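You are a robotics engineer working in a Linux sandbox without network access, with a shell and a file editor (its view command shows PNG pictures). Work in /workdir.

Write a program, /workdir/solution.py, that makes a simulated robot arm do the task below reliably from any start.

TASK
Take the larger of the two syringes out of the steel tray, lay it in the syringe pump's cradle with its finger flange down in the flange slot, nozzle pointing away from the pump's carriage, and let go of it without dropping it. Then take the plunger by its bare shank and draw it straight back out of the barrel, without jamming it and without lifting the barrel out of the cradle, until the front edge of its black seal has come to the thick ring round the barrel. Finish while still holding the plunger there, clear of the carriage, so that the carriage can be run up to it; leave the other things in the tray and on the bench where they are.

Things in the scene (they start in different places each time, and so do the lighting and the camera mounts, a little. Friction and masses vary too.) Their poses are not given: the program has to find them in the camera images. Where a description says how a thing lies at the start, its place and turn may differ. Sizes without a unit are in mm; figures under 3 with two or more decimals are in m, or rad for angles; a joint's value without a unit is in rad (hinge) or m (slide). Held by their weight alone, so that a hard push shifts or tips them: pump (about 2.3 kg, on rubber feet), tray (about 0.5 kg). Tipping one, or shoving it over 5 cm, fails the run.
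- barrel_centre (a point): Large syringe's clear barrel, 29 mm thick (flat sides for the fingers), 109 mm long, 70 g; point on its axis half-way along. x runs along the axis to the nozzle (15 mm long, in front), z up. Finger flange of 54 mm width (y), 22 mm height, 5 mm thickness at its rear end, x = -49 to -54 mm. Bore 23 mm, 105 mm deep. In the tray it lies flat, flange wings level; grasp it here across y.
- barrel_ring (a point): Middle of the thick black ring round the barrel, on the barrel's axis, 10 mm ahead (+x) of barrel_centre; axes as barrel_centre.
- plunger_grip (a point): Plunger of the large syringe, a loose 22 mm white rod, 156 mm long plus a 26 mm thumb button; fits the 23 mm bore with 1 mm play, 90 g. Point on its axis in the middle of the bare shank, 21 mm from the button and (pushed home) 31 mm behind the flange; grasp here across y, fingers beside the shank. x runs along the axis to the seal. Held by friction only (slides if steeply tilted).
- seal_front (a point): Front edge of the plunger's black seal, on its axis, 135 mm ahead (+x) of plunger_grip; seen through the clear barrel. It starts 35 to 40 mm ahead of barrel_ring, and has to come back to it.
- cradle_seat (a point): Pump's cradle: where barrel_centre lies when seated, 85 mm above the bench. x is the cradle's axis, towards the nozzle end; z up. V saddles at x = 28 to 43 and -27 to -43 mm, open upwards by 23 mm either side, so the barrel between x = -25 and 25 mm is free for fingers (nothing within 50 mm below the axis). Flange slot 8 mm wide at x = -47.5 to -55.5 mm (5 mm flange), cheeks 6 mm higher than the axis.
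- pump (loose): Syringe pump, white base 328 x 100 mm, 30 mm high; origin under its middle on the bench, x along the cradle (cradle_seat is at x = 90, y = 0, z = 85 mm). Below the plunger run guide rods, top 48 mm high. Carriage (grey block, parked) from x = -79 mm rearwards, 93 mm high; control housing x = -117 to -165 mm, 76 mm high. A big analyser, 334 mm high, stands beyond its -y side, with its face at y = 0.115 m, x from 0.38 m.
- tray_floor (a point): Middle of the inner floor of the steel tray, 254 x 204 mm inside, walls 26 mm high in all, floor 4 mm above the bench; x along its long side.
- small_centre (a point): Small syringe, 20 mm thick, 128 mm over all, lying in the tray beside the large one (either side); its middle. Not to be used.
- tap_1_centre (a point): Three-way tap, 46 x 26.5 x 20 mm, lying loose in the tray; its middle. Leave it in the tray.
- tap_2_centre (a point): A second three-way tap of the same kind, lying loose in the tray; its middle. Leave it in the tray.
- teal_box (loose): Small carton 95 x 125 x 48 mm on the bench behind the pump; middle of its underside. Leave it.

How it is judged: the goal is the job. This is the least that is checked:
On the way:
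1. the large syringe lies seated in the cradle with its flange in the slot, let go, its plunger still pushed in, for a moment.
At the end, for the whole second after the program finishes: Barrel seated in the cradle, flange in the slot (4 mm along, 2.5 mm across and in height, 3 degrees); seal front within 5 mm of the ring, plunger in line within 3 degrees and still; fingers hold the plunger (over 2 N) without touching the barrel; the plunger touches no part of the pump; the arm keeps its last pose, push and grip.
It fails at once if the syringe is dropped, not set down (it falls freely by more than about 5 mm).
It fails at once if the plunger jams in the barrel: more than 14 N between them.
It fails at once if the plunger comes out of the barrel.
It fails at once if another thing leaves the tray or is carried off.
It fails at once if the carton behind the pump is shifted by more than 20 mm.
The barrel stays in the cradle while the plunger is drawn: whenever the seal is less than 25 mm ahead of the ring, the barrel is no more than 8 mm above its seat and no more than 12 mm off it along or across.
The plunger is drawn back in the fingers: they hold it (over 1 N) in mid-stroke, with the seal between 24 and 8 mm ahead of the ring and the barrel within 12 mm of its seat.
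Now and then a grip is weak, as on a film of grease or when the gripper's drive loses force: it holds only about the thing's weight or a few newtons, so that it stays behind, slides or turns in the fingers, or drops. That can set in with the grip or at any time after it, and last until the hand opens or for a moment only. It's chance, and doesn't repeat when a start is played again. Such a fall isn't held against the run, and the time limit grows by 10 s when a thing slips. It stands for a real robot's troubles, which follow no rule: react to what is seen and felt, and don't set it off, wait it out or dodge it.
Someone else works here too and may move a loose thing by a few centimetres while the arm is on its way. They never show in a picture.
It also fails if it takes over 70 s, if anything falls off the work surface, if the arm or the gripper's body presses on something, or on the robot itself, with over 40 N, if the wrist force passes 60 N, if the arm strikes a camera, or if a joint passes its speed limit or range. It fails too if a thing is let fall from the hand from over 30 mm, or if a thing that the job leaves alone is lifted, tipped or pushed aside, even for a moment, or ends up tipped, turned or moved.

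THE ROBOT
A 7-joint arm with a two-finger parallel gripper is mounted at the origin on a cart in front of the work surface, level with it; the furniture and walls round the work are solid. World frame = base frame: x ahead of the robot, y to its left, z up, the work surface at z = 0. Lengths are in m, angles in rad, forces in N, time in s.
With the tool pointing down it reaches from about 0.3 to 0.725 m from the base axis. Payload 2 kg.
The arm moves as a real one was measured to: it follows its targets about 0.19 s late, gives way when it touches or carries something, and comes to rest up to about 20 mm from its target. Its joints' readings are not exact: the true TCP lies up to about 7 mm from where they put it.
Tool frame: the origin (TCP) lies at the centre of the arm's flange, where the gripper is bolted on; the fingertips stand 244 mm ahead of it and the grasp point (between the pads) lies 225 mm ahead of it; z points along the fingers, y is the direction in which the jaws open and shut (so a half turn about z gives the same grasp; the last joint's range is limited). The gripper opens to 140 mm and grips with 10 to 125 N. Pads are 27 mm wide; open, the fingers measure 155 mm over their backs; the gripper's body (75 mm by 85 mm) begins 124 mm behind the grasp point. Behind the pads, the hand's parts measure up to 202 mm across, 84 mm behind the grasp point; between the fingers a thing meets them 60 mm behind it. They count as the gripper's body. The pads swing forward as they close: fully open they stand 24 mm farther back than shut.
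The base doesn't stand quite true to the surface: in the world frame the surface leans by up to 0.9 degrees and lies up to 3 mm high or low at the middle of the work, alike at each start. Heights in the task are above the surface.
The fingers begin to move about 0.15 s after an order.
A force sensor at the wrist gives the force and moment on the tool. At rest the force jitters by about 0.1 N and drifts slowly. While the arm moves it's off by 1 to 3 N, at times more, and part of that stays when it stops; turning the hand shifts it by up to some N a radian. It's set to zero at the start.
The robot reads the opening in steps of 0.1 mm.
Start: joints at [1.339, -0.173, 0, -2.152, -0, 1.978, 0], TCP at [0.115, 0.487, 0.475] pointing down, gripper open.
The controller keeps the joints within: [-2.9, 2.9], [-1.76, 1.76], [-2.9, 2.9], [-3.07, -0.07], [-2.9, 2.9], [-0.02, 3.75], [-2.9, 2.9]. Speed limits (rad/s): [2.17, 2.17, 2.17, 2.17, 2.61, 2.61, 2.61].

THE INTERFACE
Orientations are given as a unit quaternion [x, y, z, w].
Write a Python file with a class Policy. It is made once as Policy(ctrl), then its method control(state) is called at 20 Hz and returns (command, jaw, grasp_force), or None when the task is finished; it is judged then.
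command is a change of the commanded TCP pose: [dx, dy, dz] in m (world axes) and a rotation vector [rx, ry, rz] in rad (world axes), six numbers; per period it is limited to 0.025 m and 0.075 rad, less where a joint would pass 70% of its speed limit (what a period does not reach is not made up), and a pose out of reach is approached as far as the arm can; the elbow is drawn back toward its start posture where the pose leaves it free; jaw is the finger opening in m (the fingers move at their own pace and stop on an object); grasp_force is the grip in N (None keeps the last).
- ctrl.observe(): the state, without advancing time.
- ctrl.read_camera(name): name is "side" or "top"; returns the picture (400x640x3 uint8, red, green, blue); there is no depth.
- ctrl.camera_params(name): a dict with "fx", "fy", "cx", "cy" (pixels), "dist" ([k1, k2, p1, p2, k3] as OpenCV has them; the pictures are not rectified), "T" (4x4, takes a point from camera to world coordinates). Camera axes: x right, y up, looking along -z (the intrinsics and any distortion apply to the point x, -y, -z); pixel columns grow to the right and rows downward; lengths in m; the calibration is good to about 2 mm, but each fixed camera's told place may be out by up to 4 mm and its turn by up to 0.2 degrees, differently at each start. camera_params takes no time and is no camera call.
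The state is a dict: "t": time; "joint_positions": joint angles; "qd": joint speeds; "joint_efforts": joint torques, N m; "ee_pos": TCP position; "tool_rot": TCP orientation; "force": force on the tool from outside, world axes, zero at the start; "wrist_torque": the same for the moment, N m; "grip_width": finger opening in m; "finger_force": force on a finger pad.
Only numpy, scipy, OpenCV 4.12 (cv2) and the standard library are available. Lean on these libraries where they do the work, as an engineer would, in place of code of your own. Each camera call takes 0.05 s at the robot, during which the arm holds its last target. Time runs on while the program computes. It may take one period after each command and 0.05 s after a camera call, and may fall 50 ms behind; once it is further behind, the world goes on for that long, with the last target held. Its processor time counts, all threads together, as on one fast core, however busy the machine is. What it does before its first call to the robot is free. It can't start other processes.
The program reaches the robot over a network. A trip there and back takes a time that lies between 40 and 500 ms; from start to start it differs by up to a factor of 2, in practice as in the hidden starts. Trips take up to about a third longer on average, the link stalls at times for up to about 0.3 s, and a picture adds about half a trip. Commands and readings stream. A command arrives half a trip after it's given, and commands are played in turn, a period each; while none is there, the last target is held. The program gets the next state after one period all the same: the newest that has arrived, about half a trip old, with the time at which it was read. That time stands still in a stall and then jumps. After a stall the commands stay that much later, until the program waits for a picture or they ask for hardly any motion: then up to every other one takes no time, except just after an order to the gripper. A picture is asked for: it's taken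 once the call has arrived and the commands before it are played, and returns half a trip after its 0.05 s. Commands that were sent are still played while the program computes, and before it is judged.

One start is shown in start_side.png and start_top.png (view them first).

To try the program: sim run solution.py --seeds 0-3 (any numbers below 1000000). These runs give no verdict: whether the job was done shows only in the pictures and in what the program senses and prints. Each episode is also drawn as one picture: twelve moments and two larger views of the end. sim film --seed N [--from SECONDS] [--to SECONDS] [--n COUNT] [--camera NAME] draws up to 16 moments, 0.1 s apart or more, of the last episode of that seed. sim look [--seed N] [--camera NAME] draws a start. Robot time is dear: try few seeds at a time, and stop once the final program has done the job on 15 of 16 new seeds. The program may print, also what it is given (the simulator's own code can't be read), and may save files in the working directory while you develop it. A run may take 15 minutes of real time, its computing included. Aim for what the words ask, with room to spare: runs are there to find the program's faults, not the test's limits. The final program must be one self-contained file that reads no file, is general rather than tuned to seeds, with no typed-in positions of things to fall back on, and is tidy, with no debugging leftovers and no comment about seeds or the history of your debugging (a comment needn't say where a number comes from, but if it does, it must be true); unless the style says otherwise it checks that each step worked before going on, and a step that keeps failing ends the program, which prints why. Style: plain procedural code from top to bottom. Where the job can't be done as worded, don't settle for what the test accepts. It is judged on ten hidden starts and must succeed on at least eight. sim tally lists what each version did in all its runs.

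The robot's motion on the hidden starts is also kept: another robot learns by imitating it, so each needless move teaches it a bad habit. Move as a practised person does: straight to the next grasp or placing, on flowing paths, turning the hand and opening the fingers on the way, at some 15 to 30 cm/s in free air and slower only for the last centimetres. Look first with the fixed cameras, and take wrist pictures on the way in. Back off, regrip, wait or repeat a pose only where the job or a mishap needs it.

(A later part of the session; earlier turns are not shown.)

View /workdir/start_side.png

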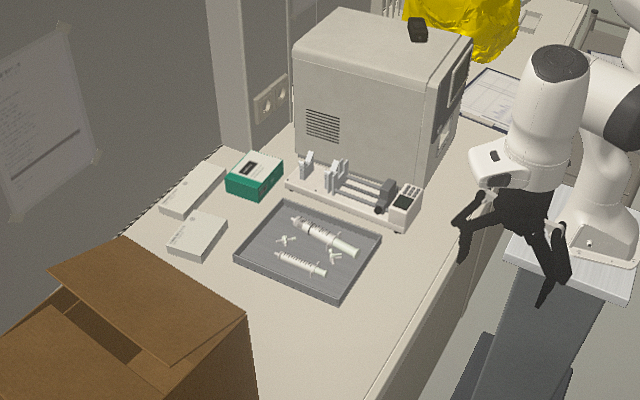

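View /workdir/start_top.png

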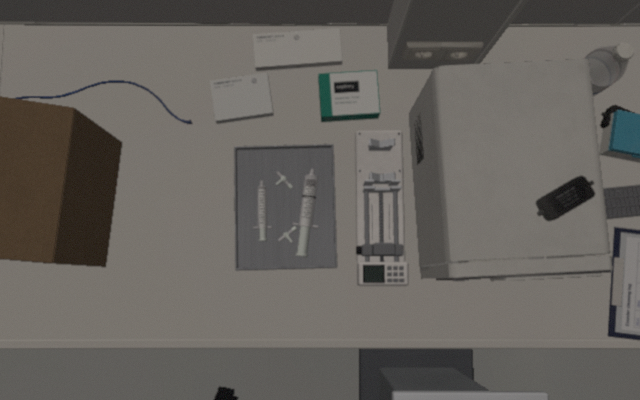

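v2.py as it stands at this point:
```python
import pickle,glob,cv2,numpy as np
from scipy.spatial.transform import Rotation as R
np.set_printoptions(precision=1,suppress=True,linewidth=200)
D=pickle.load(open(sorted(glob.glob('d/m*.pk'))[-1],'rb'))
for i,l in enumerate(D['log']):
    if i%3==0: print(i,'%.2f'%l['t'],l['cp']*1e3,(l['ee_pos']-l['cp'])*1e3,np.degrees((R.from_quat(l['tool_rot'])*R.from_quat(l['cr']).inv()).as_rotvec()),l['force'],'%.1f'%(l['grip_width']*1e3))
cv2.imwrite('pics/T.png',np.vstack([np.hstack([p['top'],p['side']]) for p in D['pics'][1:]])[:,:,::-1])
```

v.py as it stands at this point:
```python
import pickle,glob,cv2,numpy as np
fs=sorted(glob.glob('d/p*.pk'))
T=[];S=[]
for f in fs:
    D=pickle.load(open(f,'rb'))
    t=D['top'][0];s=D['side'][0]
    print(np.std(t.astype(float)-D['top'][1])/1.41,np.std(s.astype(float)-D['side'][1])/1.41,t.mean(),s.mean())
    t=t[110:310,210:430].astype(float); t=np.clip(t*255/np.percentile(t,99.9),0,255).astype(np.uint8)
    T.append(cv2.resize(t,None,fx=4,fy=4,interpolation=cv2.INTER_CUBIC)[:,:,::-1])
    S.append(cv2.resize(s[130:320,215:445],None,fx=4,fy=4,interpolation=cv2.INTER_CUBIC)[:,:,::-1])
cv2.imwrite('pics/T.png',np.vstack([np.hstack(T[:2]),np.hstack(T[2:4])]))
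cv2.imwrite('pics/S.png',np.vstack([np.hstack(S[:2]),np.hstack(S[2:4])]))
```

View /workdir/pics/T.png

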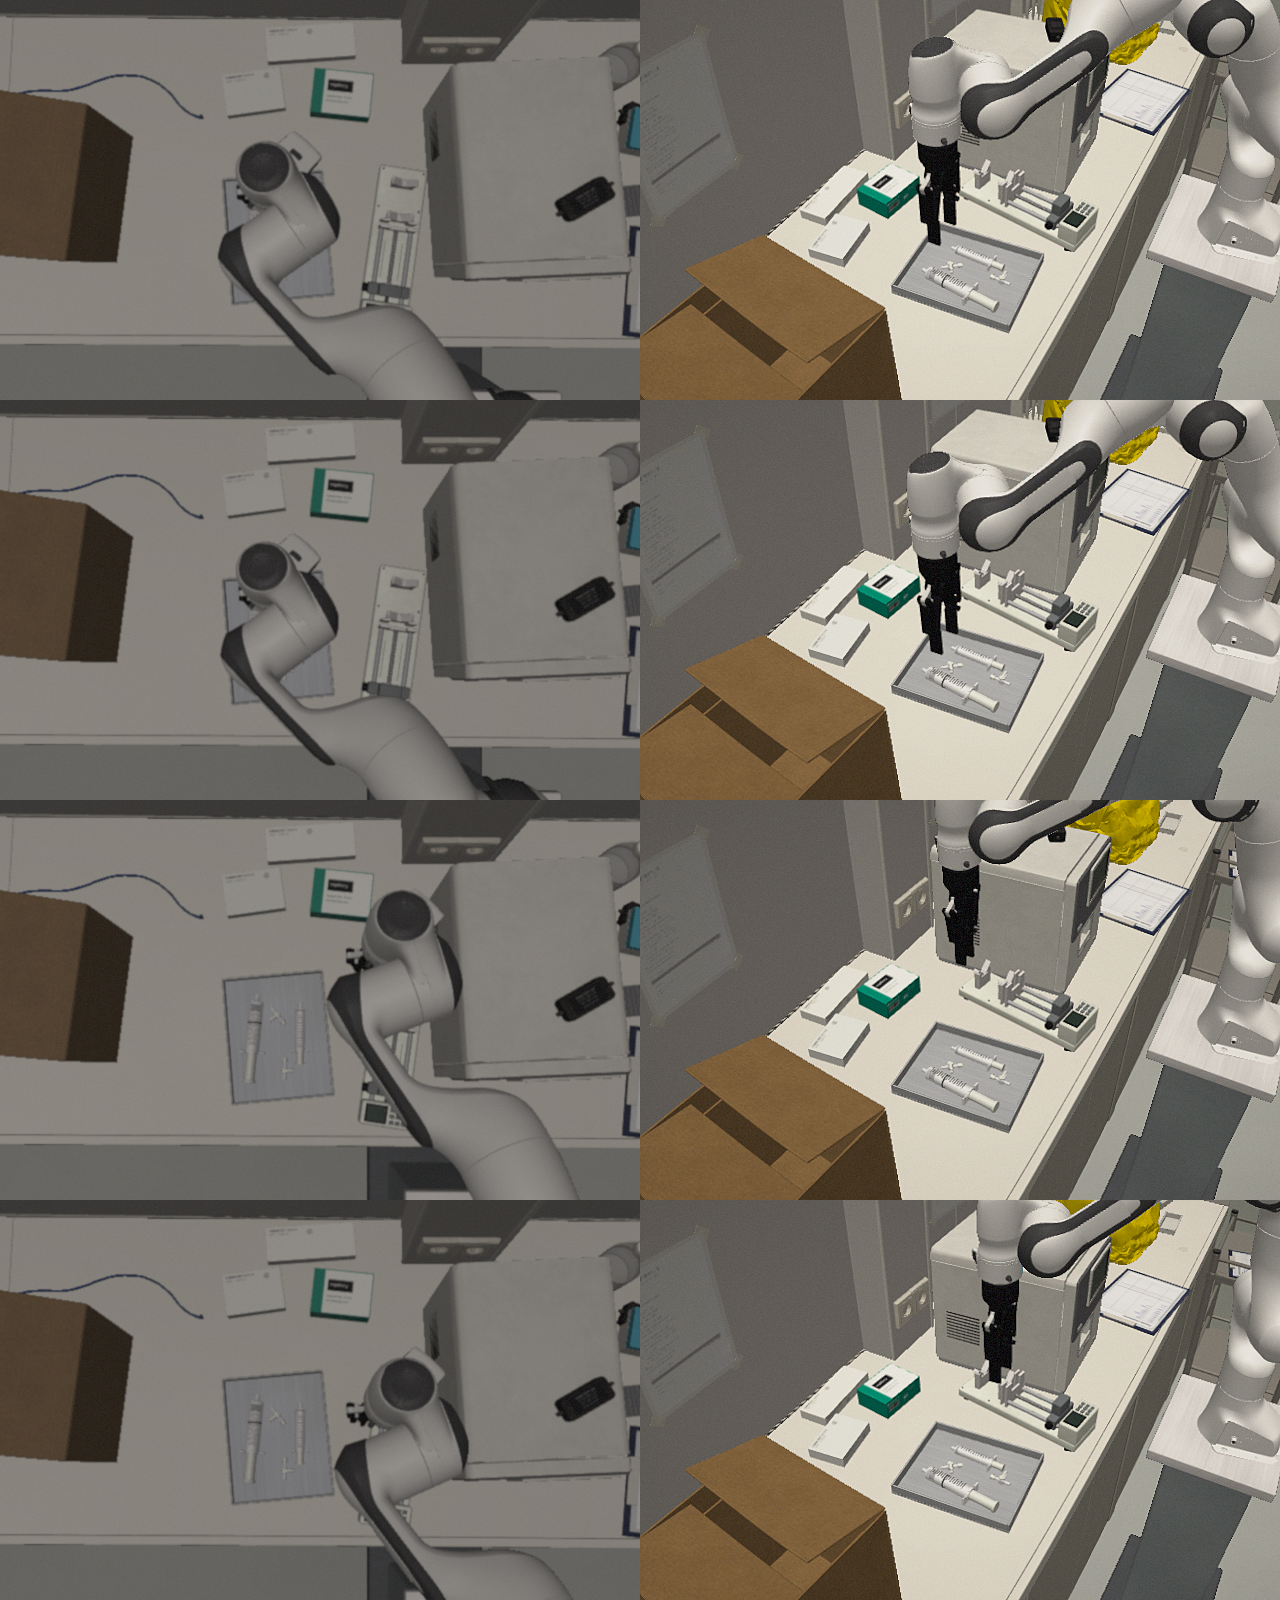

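```bash
cd /workdir; cat > kin.py <<'E'
import numpy as np, cv2
from scipy.spatial.transform import Rotation as R
DH=[(0,.333,0),(0,0,-np.pi/2),(0,.316,np.pi/2),(.0825,0,np.pi/2),(-.0825,.384,-np.pi/2),(0,0,np.pi/2),(.088,.107,np.pi/2)]
Q0=np.array([1.339,-0.173,0,-2.152,0,1.978,0])
def fk(q,all=False):
    T=np.eye(4);Ts=[]
    for (a,d,al),t in zip(DH,q):
        c,s,ca,sa=np.cos(t),np.sin(t),np.cos(al),np.sin(al)
        T=T@np.array([[c,-s,0,a],[s*ca,c*ca,-sa,-d*sa],[s*sa,c*sa,ca,d*ca],[0,0,0,1]]);Ts.append(T)
    Z=np.array([t[:3,2] for t in Ts]);P=np.array([t[:3,3] for t in Ts])
    J=np.vstack([np.cross(Z,T[:3,3]-P).T,Z.T])
    return (T,J,Ts) if all else (T,J)
def ik(q,p,r,g=.1,n=3):
    for i in range(n):
        T,J=fk(q);e=np.r_[p-T[:3,3],(r*R.from_matrix(T[:3,:3]).inv()).as_rotvec()]
        Jp=np.linalg.pinv(J);q=q+Jp@e+g*(np.eye(7)-Jp@J)@(Q0-q)
    return q
def plot(rows,fn,W=1700,H=200):
    out=[]
    C=[(200,0,0),(0,0,220),(0,150,0),(0,0,0),(200,0,200)]
    for name,cs in rows:
        im=np.full((H,W,3),255,np.uint8)
        x0=min(np.min(c[0]) for c in cs);x1=max(np.max(c[0]) for c in cs);y0=min(np.min(c[1]) for c in cs);y1=max(np.max(c[1]) for c in cs)+1e-9
        X=lambda x:(np.asarray(x)-x0)/(x1-x0)*(W-1);Y=lambda y:H-5-(np.asarray(y)-y0)/(y1-y0)*(H-10)
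        for t in range(int(x0)+1,int(x1)+1):
            cv2.line(im,(int(X(t)),0),(int(X(t)),H),(230,230,230));cv2.putText(im,str(t),(int(X(t)),H-3),0,.35,(90,90,90))
        if y0<0<y1: cv2.line(im,(0,int(Y(0))),(W,int(Y(0))),(170,170,170))
        for c,col in zip(cs,C): cv2.polylines(im,[(np.c_[X(c[0]),Y(c[1])]*8).astype(np.int32)],False,col,1,cv2.LINE_AA,3)
        cv2.putText(im,'%s [%.2f, %.2f]'%(name,y0,y1),(5,15),0,.5,(0,0,0));im[-1]=0;out.append(im)
    cv2.imwrite(fn,np.vstack(out))
E
cat > a1.py <<'E'
from kin import *
import pickle,glob
np.set_printoptions(precision=4,suppress=True,linewidth=200)
D=pickle.load(open(sorted(glob.glob('d/m*.pk'))[0],'rb'));L=D['log']
for i in(0,100,300):
    T,J=fk(L[i]['joint_positions']);print(T[:3,3]-L[i]['ee_pos'],(R.from_matrix(T[:3,:3]).inv()*R.from_quat(L[i]['tool_rot'])).as_rotvec(),L[i]['joint_positions'])
print(fk(Q0)[0])
q=Q0.copy();Qc=[]
off=fk(Q0)[0][:3,3]-L[0]['ee_pos'];ro=R.from_matrix(fk(Q0)[0][:3,:3])*R.from_quat(L[0]['tool_rot']).inv()
for l in L: q=ik(q,l['cp'],R.from_quat(l['cr']));Qc.append(q)
Qc=np.array(Qc);Q=np.array([l['joint_positions'] for l in L]);t=np.arange(len(L))*.05
E=np.array([l['joint_efforts'] for l in L]);V=np.array([l['qd'] for l in L])
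k=slice(170,None)
plot([('q%d'%(j+1),[(t[k],Qc[k,j]*1e3),(t[k],Q[k,j]*1e3)]) for j in range(7)],'pics/T.png')
plot([('tau%d'%(j+1),[(t,E[:,j])]) for j in range(7)],'pics/S.png')
E
python3 a1.py
```

View /workdir/pics/T.png

View /workdir/pics/S.png

```text
[-0. -0. -0.] [ 0. -0. -0.] [ 1.339  -0.1704  0.     -2.1558 -0.      1.978   0.    ]
[-0. -0. -0.] [ 0. -0.  0.] [ 0.7377  0.5214 -0.0928 -1.6316  0.0596  2.135   0.6156]
[-0.  0. -0.] [ 0. -0.  0.] [ 0.389   0.3178 -0.0211 -1.7584  0.0162  2.0586  0.3605]
[[ 0.2297  0.9733 -0.0002  0.1149]
 [ 0.9733 -0.2297 -0.001   0.4866]
 [-0.001   0.     -1.      0.4747]
 [ 0.      0.      0.      1.    ]]
```

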